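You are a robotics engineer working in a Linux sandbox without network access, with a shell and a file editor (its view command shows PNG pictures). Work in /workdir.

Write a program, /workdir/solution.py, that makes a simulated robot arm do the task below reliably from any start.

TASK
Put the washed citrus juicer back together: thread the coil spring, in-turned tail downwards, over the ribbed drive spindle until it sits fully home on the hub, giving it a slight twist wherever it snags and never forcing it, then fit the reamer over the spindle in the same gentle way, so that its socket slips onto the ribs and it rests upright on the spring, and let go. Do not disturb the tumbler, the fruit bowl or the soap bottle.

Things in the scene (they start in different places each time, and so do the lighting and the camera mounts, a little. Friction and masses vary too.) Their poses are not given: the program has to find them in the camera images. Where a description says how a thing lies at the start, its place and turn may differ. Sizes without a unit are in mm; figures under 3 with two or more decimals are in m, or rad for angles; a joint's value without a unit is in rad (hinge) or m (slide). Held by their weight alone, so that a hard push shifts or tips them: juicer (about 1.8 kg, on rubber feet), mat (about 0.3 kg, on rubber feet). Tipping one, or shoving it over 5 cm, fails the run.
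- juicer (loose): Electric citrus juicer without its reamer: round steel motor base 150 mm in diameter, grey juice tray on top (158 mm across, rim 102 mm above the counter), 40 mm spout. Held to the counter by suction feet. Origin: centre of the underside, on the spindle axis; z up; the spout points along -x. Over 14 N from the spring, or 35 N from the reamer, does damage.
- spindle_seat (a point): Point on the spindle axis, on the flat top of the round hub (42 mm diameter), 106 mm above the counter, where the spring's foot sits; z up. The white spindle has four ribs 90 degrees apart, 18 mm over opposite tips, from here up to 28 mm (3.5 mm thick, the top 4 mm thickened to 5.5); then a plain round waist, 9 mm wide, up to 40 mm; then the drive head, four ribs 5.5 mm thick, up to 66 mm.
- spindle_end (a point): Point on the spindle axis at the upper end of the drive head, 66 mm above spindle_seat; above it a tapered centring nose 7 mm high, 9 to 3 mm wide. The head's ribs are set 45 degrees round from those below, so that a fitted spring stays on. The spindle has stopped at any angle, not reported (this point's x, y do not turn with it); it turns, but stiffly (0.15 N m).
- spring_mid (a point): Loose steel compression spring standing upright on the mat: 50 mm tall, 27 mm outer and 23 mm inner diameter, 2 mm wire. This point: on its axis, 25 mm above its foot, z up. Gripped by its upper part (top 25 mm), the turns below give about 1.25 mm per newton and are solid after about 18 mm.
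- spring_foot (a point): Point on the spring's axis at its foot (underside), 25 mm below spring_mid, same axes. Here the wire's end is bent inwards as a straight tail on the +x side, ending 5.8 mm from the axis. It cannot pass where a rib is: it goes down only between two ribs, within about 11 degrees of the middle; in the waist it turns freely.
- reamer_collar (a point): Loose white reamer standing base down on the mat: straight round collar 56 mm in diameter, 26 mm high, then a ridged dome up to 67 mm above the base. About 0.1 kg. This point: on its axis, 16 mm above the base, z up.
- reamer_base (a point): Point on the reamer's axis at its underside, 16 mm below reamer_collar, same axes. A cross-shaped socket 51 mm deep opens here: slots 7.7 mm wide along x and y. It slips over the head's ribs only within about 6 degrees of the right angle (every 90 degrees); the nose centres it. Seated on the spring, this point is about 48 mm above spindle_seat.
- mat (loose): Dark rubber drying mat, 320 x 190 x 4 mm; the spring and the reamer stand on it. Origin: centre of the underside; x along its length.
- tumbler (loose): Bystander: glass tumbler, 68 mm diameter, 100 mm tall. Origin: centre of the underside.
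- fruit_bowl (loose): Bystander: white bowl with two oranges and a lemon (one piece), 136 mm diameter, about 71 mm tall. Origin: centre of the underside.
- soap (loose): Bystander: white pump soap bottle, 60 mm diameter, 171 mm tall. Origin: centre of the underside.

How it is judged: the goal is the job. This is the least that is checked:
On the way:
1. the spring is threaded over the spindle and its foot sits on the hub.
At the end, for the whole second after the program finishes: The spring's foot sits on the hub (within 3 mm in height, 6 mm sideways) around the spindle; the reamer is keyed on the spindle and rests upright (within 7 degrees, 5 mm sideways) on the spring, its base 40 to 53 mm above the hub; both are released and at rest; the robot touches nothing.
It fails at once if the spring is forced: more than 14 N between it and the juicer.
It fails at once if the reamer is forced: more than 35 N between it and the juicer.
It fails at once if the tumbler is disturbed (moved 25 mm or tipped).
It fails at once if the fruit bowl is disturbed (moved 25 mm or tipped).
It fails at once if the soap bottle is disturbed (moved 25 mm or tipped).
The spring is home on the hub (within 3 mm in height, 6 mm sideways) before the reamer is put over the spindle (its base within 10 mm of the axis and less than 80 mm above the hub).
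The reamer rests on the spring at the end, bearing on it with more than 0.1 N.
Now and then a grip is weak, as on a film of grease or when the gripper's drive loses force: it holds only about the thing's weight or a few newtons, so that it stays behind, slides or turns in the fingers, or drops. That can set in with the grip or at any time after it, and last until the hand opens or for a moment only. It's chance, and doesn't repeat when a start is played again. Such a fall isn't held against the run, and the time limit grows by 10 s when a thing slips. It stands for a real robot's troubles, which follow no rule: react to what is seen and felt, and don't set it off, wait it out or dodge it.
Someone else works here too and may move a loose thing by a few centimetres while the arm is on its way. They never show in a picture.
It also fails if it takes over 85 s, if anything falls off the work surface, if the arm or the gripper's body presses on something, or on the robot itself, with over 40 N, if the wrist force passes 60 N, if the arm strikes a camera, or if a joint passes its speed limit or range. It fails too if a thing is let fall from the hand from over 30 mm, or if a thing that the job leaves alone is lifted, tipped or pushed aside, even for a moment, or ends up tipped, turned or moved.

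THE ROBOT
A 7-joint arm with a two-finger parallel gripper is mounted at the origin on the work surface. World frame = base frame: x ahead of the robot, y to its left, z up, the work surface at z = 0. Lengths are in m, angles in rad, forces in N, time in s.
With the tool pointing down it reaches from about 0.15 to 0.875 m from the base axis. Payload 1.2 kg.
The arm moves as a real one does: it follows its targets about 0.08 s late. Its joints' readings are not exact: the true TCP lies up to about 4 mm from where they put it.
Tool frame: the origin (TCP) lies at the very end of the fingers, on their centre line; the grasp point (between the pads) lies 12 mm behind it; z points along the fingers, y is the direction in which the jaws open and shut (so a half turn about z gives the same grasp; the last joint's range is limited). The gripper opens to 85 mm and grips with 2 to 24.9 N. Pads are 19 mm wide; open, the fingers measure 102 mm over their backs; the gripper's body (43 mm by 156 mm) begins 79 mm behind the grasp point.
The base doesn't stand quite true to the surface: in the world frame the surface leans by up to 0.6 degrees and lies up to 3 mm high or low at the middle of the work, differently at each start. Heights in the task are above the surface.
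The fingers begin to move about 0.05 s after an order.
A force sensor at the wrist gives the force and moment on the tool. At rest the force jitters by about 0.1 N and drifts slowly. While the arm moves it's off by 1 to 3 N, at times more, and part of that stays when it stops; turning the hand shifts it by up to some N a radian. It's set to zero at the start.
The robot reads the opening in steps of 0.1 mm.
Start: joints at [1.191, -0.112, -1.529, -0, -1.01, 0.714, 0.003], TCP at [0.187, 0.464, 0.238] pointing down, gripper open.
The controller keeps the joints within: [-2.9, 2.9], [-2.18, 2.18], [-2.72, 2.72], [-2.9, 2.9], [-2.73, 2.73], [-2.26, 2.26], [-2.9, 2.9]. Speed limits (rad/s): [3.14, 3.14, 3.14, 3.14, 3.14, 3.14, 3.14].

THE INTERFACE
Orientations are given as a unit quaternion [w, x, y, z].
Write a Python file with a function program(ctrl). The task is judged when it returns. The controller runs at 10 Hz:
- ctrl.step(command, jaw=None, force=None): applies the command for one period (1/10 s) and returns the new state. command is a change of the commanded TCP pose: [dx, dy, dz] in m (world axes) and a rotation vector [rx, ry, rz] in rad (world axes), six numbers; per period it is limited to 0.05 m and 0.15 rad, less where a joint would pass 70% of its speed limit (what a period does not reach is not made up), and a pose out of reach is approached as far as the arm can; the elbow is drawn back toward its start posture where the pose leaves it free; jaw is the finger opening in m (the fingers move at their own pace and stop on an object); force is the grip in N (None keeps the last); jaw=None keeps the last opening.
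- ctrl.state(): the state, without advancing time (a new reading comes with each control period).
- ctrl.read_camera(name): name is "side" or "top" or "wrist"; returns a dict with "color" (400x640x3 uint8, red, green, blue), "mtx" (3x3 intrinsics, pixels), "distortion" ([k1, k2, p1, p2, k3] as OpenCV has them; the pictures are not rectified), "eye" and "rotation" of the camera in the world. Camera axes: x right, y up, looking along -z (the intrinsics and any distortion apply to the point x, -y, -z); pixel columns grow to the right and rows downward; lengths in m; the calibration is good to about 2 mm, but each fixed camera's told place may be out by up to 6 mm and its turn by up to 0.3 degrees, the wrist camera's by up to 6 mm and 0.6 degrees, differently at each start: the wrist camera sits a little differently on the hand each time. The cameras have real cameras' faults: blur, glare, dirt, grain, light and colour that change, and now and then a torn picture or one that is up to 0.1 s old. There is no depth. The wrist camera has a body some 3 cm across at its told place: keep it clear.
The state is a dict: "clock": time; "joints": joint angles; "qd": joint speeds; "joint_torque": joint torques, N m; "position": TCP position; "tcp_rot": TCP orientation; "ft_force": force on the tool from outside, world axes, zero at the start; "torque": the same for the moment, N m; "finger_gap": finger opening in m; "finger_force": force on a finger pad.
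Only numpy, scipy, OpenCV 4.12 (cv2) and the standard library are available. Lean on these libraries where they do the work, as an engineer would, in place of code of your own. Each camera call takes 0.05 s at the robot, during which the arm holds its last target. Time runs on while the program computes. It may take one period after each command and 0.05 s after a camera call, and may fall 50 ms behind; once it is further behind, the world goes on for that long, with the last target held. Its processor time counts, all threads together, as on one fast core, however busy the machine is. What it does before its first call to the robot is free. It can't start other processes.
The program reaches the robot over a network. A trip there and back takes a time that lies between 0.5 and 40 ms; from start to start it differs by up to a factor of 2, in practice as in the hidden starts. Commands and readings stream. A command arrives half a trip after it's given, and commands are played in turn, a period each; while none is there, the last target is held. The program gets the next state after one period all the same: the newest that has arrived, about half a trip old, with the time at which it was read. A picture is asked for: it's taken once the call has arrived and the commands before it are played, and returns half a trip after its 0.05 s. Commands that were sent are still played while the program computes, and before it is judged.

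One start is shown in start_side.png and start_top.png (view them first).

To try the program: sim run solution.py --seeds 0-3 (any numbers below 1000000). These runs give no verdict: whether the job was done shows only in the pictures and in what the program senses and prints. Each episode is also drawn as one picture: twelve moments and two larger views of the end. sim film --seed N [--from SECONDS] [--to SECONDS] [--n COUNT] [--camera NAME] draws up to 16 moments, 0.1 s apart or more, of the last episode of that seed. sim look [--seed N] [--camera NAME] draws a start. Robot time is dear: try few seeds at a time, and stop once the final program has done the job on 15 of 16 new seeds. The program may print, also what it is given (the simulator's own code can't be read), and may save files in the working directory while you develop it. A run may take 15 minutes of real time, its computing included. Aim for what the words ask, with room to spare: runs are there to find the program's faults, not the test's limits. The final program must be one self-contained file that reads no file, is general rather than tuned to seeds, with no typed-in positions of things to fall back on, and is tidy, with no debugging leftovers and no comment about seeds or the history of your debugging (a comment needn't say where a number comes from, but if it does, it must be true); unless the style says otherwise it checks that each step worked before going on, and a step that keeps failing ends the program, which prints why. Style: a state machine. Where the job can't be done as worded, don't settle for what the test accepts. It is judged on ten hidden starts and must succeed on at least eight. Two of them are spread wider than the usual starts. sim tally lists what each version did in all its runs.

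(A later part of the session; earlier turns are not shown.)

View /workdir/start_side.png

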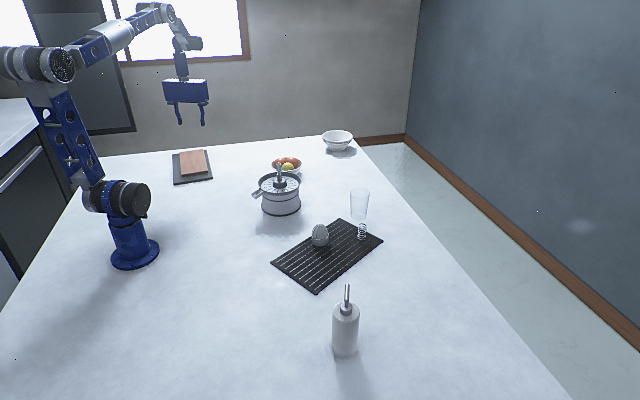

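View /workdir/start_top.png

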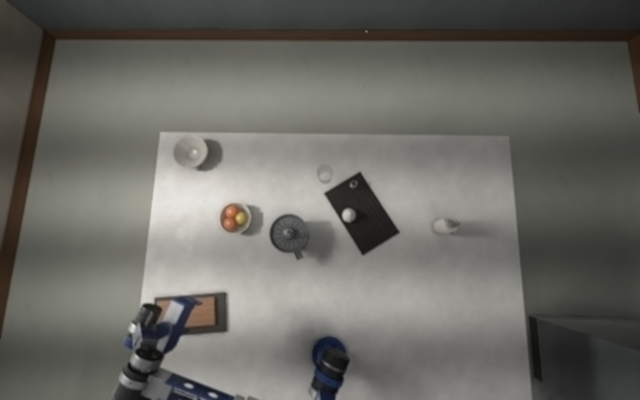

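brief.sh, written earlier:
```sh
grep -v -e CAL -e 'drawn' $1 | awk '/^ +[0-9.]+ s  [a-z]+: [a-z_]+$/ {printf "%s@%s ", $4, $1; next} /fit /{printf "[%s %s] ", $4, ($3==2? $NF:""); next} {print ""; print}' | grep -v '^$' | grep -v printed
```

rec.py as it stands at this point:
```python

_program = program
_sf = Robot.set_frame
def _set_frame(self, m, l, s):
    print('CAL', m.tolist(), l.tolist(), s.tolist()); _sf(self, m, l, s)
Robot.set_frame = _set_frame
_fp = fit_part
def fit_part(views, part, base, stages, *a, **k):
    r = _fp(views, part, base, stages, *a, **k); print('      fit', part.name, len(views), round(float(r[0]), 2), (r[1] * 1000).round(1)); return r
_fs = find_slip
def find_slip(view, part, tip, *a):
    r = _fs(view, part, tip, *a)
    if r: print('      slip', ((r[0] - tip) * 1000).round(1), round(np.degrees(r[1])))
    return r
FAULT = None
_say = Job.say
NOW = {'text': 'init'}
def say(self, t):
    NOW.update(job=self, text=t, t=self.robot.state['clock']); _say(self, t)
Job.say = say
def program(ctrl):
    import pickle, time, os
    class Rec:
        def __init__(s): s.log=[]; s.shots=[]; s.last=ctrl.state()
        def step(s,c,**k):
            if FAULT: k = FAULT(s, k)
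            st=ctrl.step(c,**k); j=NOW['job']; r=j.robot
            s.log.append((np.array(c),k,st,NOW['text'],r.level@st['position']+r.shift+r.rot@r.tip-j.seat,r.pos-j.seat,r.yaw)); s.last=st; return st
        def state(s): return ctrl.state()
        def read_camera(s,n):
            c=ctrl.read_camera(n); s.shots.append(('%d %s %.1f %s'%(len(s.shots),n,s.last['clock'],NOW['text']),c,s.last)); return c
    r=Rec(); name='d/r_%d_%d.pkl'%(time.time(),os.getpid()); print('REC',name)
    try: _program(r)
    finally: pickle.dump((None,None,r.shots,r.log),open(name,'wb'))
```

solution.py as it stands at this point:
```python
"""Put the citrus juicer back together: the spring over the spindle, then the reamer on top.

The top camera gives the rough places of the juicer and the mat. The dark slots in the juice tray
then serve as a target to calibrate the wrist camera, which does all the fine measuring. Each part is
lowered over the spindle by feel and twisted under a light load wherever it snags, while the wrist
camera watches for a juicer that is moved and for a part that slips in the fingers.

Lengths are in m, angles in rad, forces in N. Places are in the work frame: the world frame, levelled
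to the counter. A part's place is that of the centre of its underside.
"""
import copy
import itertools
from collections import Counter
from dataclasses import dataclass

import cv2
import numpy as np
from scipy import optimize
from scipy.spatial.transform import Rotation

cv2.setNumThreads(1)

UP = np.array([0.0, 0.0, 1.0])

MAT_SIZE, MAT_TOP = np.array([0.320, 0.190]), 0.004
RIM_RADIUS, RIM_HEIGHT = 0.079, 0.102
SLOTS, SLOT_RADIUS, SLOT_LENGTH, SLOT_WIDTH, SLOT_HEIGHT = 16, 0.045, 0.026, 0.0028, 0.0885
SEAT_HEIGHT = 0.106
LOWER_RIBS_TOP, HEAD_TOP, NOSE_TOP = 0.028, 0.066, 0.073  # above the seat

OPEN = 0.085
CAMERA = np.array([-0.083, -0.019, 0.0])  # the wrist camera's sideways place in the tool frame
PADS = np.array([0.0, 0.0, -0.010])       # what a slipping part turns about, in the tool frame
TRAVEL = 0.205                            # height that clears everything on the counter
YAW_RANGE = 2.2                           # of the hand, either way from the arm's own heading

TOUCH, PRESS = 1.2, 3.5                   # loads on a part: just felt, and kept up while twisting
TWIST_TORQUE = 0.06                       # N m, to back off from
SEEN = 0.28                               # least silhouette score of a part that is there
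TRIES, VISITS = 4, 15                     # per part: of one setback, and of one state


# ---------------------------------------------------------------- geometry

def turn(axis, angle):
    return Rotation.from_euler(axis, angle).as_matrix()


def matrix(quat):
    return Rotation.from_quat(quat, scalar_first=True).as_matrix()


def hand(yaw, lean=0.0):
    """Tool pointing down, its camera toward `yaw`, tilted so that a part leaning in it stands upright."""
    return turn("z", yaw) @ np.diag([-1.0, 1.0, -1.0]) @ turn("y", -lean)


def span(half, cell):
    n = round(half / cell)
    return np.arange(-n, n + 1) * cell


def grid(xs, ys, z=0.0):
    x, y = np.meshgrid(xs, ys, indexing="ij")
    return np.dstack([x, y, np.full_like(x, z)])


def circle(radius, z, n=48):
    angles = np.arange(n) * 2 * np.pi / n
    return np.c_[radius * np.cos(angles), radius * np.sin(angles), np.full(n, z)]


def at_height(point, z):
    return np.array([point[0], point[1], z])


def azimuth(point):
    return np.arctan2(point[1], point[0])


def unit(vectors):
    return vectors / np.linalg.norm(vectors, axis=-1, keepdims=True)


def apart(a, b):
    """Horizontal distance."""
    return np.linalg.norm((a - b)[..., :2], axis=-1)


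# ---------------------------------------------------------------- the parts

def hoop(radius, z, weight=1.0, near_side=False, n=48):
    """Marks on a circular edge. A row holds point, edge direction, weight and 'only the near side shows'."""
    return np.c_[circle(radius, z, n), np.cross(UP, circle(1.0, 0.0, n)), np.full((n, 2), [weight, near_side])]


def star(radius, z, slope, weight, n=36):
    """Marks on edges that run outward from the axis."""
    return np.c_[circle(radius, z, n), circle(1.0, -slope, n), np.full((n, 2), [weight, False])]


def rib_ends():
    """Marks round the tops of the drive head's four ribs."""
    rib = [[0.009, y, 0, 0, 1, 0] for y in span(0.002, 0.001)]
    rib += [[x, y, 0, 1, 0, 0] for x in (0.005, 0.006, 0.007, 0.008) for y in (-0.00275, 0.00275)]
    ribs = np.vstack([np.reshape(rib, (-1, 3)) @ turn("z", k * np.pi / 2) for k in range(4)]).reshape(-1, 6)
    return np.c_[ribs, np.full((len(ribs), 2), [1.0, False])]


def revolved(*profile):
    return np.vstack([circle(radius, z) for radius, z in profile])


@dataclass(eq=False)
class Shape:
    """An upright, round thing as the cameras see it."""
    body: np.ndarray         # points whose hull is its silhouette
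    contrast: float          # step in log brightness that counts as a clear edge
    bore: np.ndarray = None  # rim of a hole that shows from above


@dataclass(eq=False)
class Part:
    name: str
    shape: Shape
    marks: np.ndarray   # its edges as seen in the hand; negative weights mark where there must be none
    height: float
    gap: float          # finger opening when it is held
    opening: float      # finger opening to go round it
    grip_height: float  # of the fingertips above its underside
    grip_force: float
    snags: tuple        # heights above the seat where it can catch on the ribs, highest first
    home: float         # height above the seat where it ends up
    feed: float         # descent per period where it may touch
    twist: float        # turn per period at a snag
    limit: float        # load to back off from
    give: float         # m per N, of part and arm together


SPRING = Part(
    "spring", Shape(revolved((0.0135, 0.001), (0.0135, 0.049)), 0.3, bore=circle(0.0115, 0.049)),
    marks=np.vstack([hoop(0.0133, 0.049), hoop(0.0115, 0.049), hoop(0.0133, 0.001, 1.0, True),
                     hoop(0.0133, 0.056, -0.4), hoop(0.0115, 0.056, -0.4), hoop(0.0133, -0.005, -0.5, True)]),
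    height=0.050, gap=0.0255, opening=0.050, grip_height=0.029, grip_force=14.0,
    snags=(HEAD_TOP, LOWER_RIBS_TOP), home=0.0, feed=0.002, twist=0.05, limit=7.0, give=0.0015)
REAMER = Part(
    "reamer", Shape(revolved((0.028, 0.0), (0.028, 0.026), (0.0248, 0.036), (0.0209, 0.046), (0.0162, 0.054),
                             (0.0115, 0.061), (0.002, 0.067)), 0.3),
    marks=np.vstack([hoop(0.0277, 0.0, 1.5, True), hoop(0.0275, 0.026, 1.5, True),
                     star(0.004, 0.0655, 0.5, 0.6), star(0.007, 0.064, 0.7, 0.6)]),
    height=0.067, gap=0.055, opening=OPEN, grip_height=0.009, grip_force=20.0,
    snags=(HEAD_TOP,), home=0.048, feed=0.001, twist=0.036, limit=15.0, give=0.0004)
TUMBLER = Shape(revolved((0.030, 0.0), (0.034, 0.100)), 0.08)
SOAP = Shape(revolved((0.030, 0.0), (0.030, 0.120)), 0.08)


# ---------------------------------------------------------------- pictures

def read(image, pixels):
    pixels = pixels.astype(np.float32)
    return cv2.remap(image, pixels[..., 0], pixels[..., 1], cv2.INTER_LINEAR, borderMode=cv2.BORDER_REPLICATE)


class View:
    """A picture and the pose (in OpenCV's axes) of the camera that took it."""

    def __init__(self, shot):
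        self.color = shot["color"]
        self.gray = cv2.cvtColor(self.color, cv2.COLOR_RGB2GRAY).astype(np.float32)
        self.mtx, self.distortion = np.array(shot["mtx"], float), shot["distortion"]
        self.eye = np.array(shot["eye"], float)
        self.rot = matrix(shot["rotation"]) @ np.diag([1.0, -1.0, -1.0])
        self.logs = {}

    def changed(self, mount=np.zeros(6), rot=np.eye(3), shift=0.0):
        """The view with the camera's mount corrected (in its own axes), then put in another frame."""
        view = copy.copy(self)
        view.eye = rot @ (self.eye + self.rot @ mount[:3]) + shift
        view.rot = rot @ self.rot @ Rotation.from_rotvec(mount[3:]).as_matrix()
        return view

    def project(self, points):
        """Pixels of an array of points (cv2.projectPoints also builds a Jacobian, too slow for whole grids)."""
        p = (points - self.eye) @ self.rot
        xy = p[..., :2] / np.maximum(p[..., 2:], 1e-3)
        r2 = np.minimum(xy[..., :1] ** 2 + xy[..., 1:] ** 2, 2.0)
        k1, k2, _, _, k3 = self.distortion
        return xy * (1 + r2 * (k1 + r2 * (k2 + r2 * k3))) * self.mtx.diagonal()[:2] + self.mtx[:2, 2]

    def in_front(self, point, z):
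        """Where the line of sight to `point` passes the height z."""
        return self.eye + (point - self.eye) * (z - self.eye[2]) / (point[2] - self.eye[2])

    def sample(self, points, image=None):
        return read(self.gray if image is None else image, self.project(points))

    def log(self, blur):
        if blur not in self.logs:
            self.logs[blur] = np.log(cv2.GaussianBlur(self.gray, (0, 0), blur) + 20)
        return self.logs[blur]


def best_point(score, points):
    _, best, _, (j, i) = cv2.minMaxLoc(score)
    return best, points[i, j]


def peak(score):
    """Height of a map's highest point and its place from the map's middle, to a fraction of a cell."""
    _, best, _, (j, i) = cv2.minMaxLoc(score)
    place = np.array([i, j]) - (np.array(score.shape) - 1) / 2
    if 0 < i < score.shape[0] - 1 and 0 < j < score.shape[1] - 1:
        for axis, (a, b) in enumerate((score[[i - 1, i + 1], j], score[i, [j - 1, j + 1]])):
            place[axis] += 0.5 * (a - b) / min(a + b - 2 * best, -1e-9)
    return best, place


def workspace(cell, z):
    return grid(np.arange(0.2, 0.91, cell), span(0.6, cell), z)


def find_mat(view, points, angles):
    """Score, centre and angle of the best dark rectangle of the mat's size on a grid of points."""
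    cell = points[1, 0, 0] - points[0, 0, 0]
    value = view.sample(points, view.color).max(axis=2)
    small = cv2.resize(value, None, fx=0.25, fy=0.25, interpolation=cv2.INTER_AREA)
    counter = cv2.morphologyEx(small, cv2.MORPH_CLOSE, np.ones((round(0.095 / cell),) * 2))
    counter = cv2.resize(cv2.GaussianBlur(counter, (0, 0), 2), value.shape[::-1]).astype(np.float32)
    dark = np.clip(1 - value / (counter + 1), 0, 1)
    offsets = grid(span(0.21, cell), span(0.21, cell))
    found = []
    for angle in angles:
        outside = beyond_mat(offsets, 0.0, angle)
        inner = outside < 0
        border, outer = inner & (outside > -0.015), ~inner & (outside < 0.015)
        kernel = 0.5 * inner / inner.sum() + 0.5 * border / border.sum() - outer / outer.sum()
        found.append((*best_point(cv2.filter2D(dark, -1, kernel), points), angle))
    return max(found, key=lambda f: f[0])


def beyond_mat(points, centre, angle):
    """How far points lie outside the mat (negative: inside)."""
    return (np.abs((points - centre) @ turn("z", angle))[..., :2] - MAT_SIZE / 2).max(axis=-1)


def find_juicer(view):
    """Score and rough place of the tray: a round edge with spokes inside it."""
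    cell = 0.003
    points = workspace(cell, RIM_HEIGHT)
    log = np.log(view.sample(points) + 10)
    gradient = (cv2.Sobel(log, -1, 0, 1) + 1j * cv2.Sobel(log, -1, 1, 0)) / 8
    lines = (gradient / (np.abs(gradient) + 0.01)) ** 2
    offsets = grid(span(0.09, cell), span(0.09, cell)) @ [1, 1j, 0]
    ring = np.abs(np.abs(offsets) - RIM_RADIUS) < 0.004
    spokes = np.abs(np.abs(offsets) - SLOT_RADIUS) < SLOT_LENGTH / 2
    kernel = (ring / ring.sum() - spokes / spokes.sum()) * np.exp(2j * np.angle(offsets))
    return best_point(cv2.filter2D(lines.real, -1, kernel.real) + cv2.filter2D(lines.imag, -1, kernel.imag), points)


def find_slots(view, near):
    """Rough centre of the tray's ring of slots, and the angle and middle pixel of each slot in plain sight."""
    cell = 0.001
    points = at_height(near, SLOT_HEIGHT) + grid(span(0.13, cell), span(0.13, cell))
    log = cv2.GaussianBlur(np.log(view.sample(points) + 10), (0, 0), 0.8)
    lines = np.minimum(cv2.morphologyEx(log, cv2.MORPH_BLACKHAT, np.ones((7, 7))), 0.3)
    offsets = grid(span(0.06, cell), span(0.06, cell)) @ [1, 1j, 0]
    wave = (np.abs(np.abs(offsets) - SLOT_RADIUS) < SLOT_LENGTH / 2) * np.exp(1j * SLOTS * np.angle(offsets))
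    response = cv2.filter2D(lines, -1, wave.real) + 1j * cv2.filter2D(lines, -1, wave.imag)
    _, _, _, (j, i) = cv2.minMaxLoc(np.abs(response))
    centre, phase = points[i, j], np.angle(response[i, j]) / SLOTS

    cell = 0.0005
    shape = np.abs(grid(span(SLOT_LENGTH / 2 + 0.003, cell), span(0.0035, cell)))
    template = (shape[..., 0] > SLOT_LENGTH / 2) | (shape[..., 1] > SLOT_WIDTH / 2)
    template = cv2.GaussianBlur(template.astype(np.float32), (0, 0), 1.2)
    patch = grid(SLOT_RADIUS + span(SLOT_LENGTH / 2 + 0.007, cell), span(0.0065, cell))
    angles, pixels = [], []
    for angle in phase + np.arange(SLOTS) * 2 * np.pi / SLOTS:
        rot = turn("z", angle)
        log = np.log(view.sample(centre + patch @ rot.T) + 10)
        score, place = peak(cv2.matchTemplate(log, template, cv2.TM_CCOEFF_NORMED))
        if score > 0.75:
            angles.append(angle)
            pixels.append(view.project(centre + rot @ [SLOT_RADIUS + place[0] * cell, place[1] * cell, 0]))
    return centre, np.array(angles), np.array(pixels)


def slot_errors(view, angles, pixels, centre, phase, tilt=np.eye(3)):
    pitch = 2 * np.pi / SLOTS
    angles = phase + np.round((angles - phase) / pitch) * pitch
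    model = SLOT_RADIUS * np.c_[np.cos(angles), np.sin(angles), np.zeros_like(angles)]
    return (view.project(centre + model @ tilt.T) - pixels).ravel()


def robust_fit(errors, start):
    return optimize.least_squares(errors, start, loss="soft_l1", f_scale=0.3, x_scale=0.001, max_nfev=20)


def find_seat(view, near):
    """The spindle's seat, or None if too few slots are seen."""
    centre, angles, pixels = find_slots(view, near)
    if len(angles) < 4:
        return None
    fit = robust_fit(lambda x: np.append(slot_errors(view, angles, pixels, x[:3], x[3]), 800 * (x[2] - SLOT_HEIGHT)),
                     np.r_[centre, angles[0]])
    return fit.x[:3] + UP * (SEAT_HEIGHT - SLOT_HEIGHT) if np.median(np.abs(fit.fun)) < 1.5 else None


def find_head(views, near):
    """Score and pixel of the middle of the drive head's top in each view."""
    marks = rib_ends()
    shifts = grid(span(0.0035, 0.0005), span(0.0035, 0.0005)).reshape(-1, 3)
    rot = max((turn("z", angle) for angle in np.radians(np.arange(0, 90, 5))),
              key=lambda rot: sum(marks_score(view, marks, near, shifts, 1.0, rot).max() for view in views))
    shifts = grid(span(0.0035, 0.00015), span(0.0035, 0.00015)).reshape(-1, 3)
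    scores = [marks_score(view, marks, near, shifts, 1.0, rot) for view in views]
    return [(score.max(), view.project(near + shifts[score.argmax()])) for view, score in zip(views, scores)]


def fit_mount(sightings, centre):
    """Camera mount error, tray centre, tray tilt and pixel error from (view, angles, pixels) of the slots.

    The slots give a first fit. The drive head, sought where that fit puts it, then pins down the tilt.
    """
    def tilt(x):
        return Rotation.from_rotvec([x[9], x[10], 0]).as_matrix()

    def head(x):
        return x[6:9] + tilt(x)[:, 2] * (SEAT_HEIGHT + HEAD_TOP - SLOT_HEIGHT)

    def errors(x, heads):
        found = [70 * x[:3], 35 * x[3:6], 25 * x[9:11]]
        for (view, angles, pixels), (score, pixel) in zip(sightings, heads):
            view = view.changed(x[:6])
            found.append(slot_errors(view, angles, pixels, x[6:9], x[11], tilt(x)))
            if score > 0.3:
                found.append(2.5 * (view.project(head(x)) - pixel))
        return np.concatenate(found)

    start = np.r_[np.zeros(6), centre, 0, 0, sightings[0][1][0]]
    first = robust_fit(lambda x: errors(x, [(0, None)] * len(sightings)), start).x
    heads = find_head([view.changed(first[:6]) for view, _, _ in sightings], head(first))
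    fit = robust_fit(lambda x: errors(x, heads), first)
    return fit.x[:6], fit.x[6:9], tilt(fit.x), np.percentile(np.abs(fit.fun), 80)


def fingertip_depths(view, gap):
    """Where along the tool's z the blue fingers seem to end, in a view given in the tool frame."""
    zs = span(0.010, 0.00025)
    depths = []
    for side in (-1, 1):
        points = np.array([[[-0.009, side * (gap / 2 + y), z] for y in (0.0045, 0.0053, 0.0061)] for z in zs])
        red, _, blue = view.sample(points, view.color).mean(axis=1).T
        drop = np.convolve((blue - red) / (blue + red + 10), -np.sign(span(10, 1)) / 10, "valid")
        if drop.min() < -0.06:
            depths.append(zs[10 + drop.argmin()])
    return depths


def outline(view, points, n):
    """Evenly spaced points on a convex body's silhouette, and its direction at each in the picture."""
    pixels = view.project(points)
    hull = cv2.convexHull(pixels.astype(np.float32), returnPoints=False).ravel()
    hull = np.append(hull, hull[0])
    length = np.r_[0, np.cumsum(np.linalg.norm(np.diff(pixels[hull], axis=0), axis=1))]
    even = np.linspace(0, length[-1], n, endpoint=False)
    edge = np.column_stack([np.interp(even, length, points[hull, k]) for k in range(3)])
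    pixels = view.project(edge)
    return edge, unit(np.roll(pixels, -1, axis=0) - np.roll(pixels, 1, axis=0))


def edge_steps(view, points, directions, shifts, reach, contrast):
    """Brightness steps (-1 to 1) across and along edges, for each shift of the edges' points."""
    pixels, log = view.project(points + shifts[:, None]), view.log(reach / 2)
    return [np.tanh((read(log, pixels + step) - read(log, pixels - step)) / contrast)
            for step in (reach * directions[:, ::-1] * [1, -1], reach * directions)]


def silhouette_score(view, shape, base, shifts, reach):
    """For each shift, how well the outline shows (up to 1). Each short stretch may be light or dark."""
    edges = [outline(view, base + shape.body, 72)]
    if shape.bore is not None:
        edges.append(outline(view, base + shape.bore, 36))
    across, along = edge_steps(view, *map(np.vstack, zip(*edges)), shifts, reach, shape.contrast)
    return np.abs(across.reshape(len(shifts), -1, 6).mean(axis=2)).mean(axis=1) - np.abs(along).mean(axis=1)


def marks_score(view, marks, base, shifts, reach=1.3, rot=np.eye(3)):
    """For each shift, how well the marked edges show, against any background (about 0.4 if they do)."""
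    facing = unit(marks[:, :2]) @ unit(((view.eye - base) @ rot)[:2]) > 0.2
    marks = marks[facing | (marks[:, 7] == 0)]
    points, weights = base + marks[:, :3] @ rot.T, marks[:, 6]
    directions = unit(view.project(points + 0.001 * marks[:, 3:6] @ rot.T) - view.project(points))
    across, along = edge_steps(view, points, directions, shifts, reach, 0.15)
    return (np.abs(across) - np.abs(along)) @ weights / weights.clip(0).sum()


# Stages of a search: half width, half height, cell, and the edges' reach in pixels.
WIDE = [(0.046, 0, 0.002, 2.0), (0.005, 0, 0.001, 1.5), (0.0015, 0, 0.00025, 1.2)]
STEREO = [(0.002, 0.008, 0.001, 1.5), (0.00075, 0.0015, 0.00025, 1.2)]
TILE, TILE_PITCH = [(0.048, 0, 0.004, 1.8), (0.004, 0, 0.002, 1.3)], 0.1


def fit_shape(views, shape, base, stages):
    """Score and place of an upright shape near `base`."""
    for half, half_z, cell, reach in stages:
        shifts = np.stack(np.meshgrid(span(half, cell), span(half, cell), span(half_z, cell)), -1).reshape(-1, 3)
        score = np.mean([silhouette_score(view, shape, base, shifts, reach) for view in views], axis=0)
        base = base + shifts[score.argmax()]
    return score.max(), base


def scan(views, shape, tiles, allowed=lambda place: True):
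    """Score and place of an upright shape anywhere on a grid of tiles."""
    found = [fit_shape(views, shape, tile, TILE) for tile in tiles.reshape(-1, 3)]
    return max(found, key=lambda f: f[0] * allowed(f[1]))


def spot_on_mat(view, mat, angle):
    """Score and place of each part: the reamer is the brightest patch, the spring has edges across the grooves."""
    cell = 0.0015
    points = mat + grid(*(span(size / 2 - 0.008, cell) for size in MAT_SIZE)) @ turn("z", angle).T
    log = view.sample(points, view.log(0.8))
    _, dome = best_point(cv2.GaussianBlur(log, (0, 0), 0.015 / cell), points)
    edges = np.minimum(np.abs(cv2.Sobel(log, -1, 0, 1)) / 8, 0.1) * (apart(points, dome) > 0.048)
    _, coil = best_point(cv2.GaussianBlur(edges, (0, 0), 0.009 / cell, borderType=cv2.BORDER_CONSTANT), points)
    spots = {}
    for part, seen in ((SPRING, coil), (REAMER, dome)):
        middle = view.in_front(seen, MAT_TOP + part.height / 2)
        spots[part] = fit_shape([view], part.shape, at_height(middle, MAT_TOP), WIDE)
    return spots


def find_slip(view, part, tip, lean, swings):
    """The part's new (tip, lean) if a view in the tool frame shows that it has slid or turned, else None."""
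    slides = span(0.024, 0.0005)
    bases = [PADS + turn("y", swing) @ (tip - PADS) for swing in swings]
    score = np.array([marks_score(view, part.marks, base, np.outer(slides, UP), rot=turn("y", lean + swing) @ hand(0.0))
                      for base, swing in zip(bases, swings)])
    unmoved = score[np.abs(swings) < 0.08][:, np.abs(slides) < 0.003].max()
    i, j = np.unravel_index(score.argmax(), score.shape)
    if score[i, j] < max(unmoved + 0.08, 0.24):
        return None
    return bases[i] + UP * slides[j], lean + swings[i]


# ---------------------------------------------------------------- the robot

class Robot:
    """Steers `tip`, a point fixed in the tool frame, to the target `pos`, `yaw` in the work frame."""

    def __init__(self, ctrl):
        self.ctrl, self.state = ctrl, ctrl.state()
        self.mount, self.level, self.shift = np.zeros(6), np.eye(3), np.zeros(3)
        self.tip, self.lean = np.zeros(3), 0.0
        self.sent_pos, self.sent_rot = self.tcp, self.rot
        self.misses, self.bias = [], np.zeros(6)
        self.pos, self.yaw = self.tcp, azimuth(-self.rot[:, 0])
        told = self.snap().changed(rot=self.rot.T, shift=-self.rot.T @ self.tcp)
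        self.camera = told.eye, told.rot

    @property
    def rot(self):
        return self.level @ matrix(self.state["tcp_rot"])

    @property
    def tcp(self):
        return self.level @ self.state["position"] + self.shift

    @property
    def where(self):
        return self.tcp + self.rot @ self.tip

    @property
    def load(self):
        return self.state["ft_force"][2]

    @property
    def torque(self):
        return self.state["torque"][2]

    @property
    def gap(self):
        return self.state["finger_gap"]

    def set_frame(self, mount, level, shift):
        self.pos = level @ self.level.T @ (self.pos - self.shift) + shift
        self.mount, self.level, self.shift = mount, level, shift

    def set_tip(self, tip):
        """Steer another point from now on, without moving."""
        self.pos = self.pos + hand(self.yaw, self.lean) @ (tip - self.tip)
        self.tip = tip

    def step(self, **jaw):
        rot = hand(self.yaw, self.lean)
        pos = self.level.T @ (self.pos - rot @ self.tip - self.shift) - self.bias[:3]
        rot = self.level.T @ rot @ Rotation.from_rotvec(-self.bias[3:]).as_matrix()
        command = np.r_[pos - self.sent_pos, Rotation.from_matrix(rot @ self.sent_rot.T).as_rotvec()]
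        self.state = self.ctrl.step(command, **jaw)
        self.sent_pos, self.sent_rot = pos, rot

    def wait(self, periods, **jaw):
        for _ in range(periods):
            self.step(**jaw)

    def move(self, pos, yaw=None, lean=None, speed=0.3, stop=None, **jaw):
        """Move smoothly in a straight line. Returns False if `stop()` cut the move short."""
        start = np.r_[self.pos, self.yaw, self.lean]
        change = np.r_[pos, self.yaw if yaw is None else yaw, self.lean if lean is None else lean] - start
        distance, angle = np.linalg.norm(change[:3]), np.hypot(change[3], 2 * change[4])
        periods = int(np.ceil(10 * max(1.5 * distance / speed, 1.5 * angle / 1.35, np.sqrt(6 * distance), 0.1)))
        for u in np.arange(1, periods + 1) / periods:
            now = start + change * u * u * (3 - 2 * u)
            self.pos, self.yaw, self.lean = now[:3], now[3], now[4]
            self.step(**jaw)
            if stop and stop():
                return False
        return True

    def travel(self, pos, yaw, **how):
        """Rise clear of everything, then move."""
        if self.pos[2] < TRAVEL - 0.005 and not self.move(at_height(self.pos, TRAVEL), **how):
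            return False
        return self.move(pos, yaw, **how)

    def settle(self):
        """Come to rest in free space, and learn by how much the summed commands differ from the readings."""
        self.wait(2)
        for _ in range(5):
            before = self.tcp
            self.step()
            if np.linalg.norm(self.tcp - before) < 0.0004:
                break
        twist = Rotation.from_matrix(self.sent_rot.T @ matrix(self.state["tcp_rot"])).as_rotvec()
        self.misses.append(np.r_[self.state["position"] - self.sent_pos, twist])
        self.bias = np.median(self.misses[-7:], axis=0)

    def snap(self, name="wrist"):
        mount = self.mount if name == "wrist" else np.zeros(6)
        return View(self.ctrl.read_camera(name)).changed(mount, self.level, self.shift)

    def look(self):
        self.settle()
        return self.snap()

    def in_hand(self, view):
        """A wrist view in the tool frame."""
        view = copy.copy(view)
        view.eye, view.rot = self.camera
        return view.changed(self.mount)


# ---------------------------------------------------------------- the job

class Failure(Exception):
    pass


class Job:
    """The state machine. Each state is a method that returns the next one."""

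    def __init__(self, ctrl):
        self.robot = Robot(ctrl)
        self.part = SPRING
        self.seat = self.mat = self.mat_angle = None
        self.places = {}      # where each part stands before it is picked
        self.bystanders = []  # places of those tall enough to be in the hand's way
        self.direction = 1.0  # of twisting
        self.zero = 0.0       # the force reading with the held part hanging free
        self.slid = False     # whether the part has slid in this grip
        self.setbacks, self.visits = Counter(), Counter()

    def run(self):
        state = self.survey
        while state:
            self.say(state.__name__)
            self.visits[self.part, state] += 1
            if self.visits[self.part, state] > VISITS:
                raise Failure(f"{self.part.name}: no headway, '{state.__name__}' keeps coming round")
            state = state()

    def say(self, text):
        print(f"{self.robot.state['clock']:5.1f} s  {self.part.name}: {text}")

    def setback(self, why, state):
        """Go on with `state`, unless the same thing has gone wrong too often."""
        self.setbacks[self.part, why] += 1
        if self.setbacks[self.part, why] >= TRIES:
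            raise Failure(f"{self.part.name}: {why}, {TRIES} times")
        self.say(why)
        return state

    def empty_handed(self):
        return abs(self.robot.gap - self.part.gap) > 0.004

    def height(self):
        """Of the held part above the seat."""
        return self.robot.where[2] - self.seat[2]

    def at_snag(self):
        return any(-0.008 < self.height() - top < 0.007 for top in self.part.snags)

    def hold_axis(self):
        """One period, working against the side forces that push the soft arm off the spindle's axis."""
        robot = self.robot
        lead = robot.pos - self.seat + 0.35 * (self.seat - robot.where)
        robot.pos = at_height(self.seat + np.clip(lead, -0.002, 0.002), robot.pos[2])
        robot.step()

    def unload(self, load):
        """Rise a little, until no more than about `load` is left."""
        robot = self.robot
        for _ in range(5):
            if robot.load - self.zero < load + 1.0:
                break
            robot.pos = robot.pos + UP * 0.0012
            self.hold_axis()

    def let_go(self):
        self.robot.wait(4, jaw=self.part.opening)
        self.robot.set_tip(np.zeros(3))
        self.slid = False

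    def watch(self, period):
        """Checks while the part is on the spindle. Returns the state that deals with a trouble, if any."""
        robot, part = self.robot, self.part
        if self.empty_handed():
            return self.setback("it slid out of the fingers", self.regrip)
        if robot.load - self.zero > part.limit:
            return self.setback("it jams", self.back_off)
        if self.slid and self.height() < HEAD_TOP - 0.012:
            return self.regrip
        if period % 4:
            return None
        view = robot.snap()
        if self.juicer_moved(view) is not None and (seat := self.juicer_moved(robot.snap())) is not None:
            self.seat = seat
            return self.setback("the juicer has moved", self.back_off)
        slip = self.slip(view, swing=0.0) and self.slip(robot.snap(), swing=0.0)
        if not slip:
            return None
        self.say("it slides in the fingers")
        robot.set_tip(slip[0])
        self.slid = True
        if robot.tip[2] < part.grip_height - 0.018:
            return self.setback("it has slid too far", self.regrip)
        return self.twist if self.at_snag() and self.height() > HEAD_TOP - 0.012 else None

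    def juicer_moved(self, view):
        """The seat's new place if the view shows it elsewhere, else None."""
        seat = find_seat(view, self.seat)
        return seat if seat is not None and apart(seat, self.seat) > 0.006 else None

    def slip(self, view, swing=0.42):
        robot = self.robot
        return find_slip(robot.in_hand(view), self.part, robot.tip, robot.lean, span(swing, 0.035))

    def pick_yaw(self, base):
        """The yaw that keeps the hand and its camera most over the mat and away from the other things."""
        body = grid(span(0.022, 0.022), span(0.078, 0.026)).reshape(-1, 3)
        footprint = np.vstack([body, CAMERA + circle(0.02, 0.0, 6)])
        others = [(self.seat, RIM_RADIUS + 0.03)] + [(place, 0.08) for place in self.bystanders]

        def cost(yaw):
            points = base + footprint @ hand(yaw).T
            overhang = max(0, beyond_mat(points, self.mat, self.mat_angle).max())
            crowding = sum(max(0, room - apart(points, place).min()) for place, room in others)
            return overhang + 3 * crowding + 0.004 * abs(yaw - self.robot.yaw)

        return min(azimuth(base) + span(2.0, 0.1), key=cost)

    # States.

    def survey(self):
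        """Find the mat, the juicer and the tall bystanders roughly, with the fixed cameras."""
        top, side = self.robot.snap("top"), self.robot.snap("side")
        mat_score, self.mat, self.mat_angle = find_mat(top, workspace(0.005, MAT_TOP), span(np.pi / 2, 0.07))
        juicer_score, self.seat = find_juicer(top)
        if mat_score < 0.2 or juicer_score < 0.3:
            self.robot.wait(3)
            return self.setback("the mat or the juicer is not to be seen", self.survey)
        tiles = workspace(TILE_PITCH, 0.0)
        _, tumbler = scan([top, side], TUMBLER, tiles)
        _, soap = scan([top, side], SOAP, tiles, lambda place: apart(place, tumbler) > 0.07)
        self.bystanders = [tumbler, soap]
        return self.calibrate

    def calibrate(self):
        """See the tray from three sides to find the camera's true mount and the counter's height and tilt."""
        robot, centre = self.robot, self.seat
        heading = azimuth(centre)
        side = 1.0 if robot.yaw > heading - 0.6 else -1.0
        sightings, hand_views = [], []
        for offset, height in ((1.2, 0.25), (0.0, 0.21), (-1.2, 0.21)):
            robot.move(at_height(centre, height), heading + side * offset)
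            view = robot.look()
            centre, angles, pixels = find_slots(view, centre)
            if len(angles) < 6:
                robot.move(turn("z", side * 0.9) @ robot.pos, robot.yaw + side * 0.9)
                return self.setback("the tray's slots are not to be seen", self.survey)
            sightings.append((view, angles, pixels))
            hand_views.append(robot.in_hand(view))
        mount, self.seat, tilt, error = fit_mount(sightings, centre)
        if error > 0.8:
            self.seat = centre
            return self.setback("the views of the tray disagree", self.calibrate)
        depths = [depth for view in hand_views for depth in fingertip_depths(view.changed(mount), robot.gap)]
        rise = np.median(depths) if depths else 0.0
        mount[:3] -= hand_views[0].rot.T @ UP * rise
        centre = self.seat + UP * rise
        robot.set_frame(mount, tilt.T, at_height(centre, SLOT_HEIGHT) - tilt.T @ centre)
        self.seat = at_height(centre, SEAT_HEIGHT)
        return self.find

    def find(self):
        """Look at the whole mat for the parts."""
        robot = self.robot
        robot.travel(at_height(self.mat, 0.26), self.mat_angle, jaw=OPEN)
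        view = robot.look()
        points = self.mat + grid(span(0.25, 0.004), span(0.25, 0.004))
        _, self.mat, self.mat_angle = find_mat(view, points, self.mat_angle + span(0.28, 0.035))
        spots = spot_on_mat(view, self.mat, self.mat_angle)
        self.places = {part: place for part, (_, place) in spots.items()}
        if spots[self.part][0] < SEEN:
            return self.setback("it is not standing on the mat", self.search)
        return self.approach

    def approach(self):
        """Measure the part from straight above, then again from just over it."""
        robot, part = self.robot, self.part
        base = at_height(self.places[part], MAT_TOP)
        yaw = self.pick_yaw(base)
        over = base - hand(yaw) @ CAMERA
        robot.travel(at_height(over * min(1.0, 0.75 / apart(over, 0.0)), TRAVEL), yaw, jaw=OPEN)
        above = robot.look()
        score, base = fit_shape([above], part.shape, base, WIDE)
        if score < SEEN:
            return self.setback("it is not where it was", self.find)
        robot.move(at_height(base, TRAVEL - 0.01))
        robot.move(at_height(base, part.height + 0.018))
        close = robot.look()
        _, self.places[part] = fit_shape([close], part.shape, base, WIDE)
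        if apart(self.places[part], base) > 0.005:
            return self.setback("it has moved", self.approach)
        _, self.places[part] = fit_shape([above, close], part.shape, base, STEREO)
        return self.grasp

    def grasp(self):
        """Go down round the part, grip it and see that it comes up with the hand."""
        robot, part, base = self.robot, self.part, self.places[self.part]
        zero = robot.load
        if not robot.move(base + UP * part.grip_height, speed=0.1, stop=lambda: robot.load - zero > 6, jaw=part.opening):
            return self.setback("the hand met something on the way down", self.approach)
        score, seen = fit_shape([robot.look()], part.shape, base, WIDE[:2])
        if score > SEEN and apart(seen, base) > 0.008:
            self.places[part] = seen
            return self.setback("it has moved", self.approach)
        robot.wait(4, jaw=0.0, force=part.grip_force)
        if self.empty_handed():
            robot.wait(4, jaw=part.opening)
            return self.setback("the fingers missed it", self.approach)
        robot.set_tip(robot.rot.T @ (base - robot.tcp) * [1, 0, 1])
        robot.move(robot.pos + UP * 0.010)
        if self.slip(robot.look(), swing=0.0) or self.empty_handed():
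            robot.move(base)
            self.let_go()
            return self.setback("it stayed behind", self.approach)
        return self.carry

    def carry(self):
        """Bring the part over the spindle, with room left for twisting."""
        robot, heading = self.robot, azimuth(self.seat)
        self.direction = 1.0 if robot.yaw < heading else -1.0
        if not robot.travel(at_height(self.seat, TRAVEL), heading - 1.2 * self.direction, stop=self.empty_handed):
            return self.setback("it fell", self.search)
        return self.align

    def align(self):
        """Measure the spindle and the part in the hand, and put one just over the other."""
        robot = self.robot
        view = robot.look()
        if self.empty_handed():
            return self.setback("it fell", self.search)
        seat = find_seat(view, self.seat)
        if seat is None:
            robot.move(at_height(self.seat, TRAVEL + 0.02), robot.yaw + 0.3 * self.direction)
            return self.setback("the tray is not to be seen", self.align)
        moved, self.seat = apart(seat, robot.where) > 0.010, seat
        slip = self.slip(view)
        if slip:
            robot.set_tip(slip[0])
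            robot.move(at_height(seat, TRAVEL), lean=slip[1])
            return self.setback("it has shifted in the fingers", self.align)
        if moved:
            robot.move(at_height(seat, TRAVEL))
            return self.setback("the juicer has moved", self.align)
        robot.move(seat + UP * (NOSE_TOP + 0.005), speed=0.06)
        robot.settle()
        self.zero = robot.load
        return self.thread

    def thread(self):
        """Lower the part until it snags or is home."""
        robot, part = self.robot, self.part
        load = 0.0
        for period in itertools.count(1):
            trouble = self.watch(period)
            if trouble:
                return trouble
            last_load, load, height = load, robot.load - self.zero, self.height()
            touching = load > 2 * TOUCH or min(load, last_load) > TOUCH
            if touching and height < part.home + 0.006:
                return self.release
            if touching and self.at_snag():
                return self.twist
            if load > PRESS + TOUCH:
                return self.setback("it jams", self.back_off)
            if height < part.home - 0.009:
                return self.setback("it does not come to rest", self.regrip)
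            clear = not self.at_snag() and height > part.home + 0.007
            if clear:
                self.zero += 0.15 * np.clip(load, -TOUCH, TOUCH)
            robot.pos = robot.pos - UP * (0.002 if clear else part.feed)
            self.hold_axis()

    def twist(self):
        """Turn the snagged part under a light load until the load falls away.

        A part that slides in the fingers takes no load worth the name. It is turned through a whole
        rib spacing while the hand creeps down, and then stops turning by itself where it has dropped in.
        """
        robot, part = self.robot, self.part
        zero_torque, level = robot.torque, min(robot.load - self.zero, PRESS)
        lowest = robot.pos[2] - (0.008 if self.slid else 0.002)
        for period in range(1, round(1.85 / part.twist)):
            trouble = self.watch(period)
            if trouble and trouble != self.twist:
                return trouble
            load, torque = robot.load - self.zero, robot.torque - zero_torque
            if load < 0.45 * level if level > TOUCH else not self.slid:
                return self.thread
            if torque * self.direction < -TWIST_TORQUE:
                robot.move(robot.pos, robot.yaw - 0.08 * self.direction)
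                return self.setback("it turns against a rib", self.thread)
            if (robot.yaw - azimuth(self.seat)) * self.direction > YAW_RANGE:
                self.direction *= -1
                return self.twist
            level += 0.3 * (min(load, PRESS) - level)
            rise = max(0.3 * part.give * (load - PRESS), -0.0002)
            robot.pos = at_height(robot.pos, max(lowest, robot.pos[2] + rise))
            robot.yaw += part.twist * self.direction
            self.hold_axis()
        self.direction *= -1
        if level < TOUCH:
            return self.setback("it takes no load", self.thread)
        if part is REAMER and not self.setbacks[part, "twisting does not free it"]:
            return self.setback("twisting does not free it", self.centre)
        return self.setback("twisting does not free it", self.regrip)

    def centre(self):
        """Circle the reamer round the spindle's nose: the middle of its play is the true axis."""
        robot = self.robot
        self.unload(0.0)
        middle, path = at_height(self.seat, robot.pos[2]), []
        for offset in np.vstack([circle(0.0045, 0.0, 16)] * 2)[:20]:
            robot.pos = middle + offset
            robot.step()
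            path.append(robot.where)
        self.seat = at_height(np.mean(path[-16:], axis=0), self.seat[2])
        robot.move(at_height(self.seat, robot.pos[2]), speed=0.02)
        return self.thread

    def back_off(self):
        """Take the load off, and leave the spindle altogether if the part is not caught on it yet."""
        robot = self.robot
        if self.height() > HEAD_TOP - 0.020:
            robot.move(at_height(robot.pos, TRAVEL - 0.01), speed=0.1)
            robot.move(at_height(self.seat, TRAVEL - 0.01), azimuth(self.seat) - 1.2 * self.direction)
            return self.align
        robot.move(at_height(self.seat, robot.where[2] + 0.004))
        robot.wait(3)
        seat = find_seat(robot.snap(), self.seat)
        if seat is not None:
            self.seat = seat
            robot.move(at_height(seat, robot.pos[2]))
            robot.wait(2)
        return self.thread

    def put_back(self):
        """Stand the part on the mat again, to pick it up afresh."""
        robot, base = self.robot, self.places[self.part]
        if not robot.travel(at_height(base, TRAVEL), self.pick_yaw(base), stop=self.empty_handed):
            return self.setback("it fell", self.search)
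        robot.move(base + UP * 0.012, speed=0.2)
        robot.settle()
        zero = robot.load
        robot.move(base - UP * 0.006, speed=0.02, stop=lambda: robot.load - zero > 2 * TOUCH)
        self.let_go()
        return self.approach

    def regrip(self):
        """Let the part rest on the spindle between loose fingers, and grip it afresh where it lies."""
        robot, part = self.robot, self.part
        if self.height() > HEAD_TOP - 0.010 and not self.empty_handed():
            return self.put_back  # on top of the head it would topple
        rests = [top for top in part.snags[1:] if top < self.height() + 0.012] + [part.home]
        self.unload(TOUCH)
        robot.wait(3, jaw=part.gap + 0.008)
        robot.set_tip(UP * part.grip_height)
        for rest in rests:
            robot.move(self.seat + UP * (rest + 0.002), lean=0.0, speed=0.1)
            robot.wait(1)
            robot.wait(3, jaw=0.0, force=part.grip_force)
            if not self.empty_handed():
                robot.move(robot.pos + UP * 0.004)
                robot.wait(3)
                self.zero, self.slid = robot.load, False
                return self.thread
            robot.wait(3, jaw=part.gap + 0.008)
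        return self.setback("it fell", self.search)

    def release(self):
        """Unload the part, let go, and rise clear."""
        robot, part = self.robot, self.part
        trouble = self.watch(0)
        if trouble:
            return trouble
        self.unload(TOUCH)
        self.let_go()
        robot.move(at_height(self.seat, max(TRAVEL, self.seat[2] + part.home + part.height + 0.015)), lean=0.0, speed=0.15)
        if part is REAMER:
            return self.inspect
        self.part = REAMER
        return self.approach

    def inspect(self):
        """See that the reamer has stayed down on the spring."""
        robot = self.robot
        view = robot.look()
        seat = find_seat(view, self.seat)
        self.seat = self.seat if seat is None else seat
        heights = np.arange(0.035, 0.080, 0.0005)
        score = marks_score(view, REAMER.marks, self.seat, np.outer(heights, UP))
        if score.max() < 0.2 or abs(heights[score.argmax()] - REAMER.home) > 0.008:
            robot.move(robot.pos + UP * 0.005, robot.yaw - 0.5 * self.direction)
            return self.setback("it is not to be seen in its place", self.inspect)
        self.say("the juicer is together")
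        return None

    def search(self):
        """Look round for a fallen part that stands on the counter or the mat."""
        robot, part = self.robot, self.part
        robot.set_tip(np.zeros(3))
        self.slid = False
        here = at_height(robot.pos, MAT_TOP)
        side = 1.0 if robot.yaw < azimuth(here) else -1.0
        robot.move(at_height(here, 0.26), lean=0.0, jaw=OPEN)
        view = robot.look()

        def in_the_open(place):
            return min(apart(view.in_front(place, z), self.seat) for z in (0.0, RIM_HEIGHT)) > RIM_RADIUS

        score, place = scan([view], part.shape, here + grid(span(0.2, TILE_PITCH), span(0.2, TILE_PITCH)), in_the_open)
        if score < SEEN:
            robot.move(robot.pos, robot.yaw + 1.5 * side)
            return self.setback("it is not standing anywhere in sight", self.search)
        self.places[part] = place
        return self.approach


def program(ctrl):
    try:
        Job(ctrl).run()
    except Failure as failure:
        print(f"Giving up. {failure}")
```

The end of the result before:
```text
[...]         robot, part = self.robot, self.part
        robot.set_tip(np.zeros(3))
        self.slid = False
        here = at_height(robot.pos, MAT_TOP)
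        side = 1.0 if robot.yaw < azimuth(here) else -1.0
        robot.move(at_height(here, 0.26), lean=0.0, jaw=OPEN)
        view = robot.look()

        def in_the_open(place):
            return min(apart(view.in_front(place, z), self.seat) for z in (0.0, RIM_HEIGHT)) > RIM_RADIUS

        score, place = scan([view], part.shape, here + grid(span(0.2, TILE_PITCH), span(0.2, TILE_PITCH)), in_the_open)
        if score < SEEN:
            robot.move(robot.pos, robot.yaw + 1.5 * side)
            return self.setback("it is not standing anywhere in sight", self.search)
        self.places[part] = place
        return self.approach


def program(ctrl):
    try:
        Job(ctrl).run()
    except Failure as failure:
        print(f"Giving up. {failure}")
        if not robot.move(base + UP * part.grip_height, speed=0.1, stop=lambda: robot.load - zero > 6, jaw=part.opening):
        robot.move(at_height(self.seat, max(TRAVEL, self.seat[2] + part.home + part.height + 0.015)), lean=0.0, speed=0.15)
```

```bash
cd /workdir; python3 - <<'E'
s=open('solution.py').read()
def rep(a,b):
    global s
    assert s.count(a)==1,(s.count(a),a)
    s=s.replace(a,b)
rep('''        if not robot.move(base + UP * part.grip_height, speed=0.1, stop=lambda: robot.load - zero > 6, jaw=part.opening):
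''','''        down = base + UP * part.grip_height
        if not robot.move(down, speed=0.1, stop=lambda: robot.load - zero > 6, jaw=part.opening):
''')
rep('''        robot.move(at_height(self.seat, max(TRAVEL, self.seat[2] + part.home + part.height + 0.015)), lean=0.0, speed=0.15)
''','''        clear = max(TRAVEL, self.seat[2] + part.home + part.height + 0.015)
        robot.move(at_height(self.seat, clear), lean=0.0, speed=0.15)
''')
rep('''            if load < 0.45 * level if level > TOUCH else not self.slid:
                return self.thread
''','''            freed = load < 0.45 * level if level > TOUCH else not self.slid
            if freed:
                return self.thread
''')
rep('''        robot.move(robot.pos + UP * 0.010)
        if self.slip(robot.look(), swing=0.0) or self.empty_handed():
            robot.move(base)
''','''        shifted = self.slip(robot.snap(), swing=0.0)
        if shifted:
            robot.set_tip(shifted[0])
        standing = robot.pos
        robot.move(standing + UP * 0.010)
        if self.slip(robot.look(), swing=0.0) or self.empty_handed():
            robot.move(standing)
''')
rep('''"it is not where it was", self.find)''','''"it is not where it was", self.search)''')
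rep('''                robot.move(turn("z", side * 0.9) @ robot.pos, robot.yaw + side * 0.9)
''','''                robot.move(turn("z", 0.9) @ robot.pos, heading + 0.9)  # out of the top camera's way
''')
rep('''            return min(apart(view.in_front(place, z), self.seat) for z in (0.0, RIM_HEIGHT)) > RIM_RADIUS
''','''            return (all(apart(view.in_front(place, z), self.seat) > RIM_RADIUS for z in (0.0, RIM_HEIGHT))
                    and all(apart(place, other) > 0.06 for other in self.bystanders))
''')
open('solution.py','w').write(s)
s=open('rec.py').read()
s=s.replace('_fp = fit_part\ndef fit_part(','_fp = fit_shape\ndef fit_shape(').replace("print('      fit', part.name, len(views), round(float(r[0]), 2), (r[1] * 1000).round(1)); return r","stages is TILE or print('      fit', 'x', len(views), round(float(r[0]), 2), (r[1] * 1000).round(1)); return r")
open('rec.py','w').write(s)
E
cat > fA.py <<'E'

# test rig: feeble grip that slides under a load too small to feel, until the hand opens
_st = {}
def FAULT(rec, k):
    j = NOW['job']; p = j.part
    if NOW['text'] == 'thread' and p not in _st and j.height() < START[p is REAMER]: _st[p] = 'on'
    if _st.get(p) == 'on':
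        if k.get('jaw'): _st[p] = 'off'
        else: return dict(k, force=2.0)
    return k
def _load(self):
    f = self.state['ft_force'][2]; j = NOW['job']
    return j.zero + 0.12 * (f - j.zero) if _st.get(j.part) == 'on' else f
Robot.load = property(_load)
E
cat > fC.py <<'E'

# test rig: spring left behind at the first lift; spring put back once; reamer aimed 2 mm off
_st = {}
def FAULT(rec, k):
    j = NOW['job']
    if NOW['text'] == 'grasp' and j.part is SPRING and j.robot.tip.any() and 'a' not in _st:
        if k.get('jaw'): _st['a'] = 1
        else: return dict(jaw=0.0272)
    return k
_al = Job.align
def align(self):
    n = _al(self)
    if self.part is REAMER and n == self.thread and 'c' not in _st:
        _st['c'] = 1; print('      true seat', self.seat); self.seat = self.seat + [0.0019, 0.0012, 0]
    return n
Job.align = align
_ce = Job.centre
def centre(self):
    n = _ce(self); print('      felt seat', self.seat); return n
Job.centre = centre
E
cat > fE.py <<'E'

# test rig: deliberate drop of one part in the carry, and a forced put-back of the other
_st = {}
def FAULT(rec, k):
    j = NOW['job']; t = rec.last['clock']
    if NOW['text'] == 'carry' and j.part is DROP[0] and t - NOW['t'] > DROP[1] and 'd' not in _st:
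        _st['d'] = t; print('      DROP', j.robot.where)
    if t - _st.get('d', -9) < 0.15: return dict(jaw=j.part.gap + 0.006)
    if t - _st.get('d', -9) < 0.35: return dict(jaw=0.0)
    return k
_al = Job.align
def align(self):
    n = _al(self)
    if self.part is not DROP[0] and n == self.thread and 'p' not in _st:
        _st['p'] = 1; return self.regrip
    return n
Job.align = align
E
(cat solution.py rec.py fA.py; echo "START=(0.08,0.08)") > devA.py
(cat solution.py rec.py fA.py; echo "START=(0.045,0.0)") > devB.py
cat solution.py rec.py fC.py > devC.py
(cat solution.py rec.py fE.py; echo "DROP=(SPRING,1.75)") > devE.py
sim run devA.py --seeds 13 > oA.txt; sim run devB.py --seeds 12 > oB.txt;  sim run devC.py --seeds 12 > oC.txt; sim run devE.py --seeds 17 > oE.txt; for f in oA oB oC oE; do bash brief.sh $f.txt; done
```

```text
seed 13: ran (78.73 s, 1.62 s of it while the program computed)
  peaks (forces smoothed over 0.04 s; joint_speed as a share of its limit): {'wrist_N': 14.32, 'joint_speed': 0.46}; upsets: ['juicer was moved 32 mm at 4.7 s']
    REC d/r_1799216912_22296.pkl
survey@0.0 calibrate@0.0 find@9.9 [0.62 ] [0.74 ] approach@12.4 [0.77 ] [0.39 ] [0.57 3.3]] grasp@16.6 [0.47 ] carry@18.9 align@22.4 thread@23.7 
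          slip [ 0.   0.  -4.5] 0
          slip [ 0.   0.  -4.5] 0
     25.4 s  spring: it slides in the fingers
regrip@25.6 thread@27.2 
          slip [  0.    0.  -20.5] 0
          slip [  0.    0.  -20.5] 0
     27.5 s  spring: it slides in the fingers
     27.5 s  spring: it has slid too far
regrip@27.5 thread@29.0 
          slip [  0.    0.  -22.5] 0
          slip [  0.    0.  -21.5] 0
     29.3 s  spring: it slides in the fingers
     29.3 s  spring: it has slid too far
regrip@29.3 thread@30.8 twist@31.0 
          slip [  0.   0. -23.] 0
          slip [  0.   0. -23.] 0
     31.3 s  spring: it slides in the fingers
     31.3 s  spring: it has slid too far
regrip@31.3 put_back@31.3 approach@37.8 [0.75 ] [0.49 ] [0.61 3.3]] grasp@42.0 [0.42 ] carry@44.3 align@47.8 thread@49.0 twist@50.3 thread@51.5 release@55.3 approach@57.0 [0.72 ] [0.57 ] [0.68 7.5]] grasp@61.7 [0.54 ] carry@64.6 align@67.8 thread@69.0 
          slip [ 0.   0.  -7.5] 0
          slip [ 0.   0.  -7.5] 0
     73.0 s  reamer: it slides in the fingers
regrip@73.3 thread@74.8 release@75.8 inspect@77.1 
     77.4 s  reamer: the juicer is together
1 run
seed 12: ran (59.26 s, 2.13 s of it while the program computed)
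  peaks (forces smoothed over 0.04 s; joint_speed as a share of its limit): {'wrist_N': 5.61, 'joint_speed': 0.47}
    REC d/r_1799217125_26329.pkl
survey@0.0 calibrate@0.0 find@10.1 [0.64 ] [0.73 ] approach@13.8 [0.77 ] [0.65 ] [0.71 4.8]] grasp@17.5 [0.64 ] carry@19.8 align@23.9 thread@25.2 
          slip [  0.    0.  -12.5] 0
          slip [  0.    0.  -13.5] 0
     29.2 s  spring: it slides in the fingers
regrip@29.4 thread@31.0 twist@31.6 thread@32.1 twist@32.2 thread@32.5 twist@32.7 thread@34.1 release@35.1 approach@36.4 [0.71 ] [0.58 ] [0.66 7.2]] grasp@42.3 [0.51 ] carry@45.1 align@49.0 thread@50.3 twist@51.0 thread@54.2 release@56.3 inspect@57.6 
     57.9 s  reamer: the juicer is together
1 run
seed 12: ran (71.68 s, 2.76 s of it while the program computed)
  peaks (forces smoothed over 0.04 s; joint_speed as a share of its limit): {'wrist_N': 7.28, 'joint_speed': 0.47}
    REC d/r_1799217278_29784.pkl
survey@0.0 calibrate@0.0 find@10.8 [0.61 ] [0.72 ] approach@14.4 [0.77 ] [0.65 ] [0.72 5.5]] grasp@18.2 [0.63 ] 
          slip [ 0.  0. 11.] 0
     21.2 s  spring: it stayed behind
approach@21.2 [0.76 ] [0.65 ] [0.72 5.8]] grasp@25.8 [0.65 ] carry@28.0 align@32.0 thread@33.3 twist@36.6 thread@37.6 release@39.3 approach@41.0 [0.71 ] [0.55 ] [0.65 ]] grasp@46.8 [0.53 ] 
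          slip [ 0.  0. 11.] 0
     50.4 s  reamer: it stayed behind
approach@50.4 [0.7 ] [0.56 ] [0.66 9.5]] grasp@55.0 [0.45 ] carry@57.8 align@61.7 
          slip [-0.7  0.   7. ] -2
     62.3 s  reamer: it has shifted in the fingers
align@62.3 
          true seat [ 0.56971441 -0.20725769  0.10611453]
thread@64.1 twist@65.1 thread@67.4 twist@68.1 
     68.9 s  reamer: it turns against a rib
thread@68.9 twist@69.0 
     69.4 s  reamer: it turns against a rib
thread@69.4 twist@69.4 
     69.9 s  reamer: it turns against a rib
thread@69.9 twist@69.9 
    Giving up. reamer: it turns against a rib, 4 times
1 run
seed 17: ran (36.64 s, 2.89 s of it while the program computed)
  peaks (forces smoothed over 0.04 s; joint_speed as a share of its limit): {'wrist_N': 3.48, 'joint_speed': 0.57}
    REC d/r_1799217454_922.pkl
survey@0.0 calibrate@0.0 find@9.4 [0.49 ] [0.72 ] approach@11.6 [0.71 ] [0.42 ] [0.51 2.3]] grasp@15.6 [0.36 ] carry@17.8 
          DROP [ 0.46856723 -0.03695606  0.20516818]
     19.7 s  spring: it fell
search@19.7 approach@20.4 [0.0 ] 
     22.1 s  spring: it is not where it was
search@22.1 approach@23.1 [0.19 ] 
     25.6 s  spring: it is not where it was
search@25.6 
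     28.5 s  spring: it is not standing anywhere in sight
search@28.5 
     30.7 s  spring: it is not standing anywhere in sight
search@30.7 
     33.0 s  spring: it is not standing anywhere in sight
search@33.0 
    Giving up. spring: it is not standing anywhere in sight, 4 times
1 run
```

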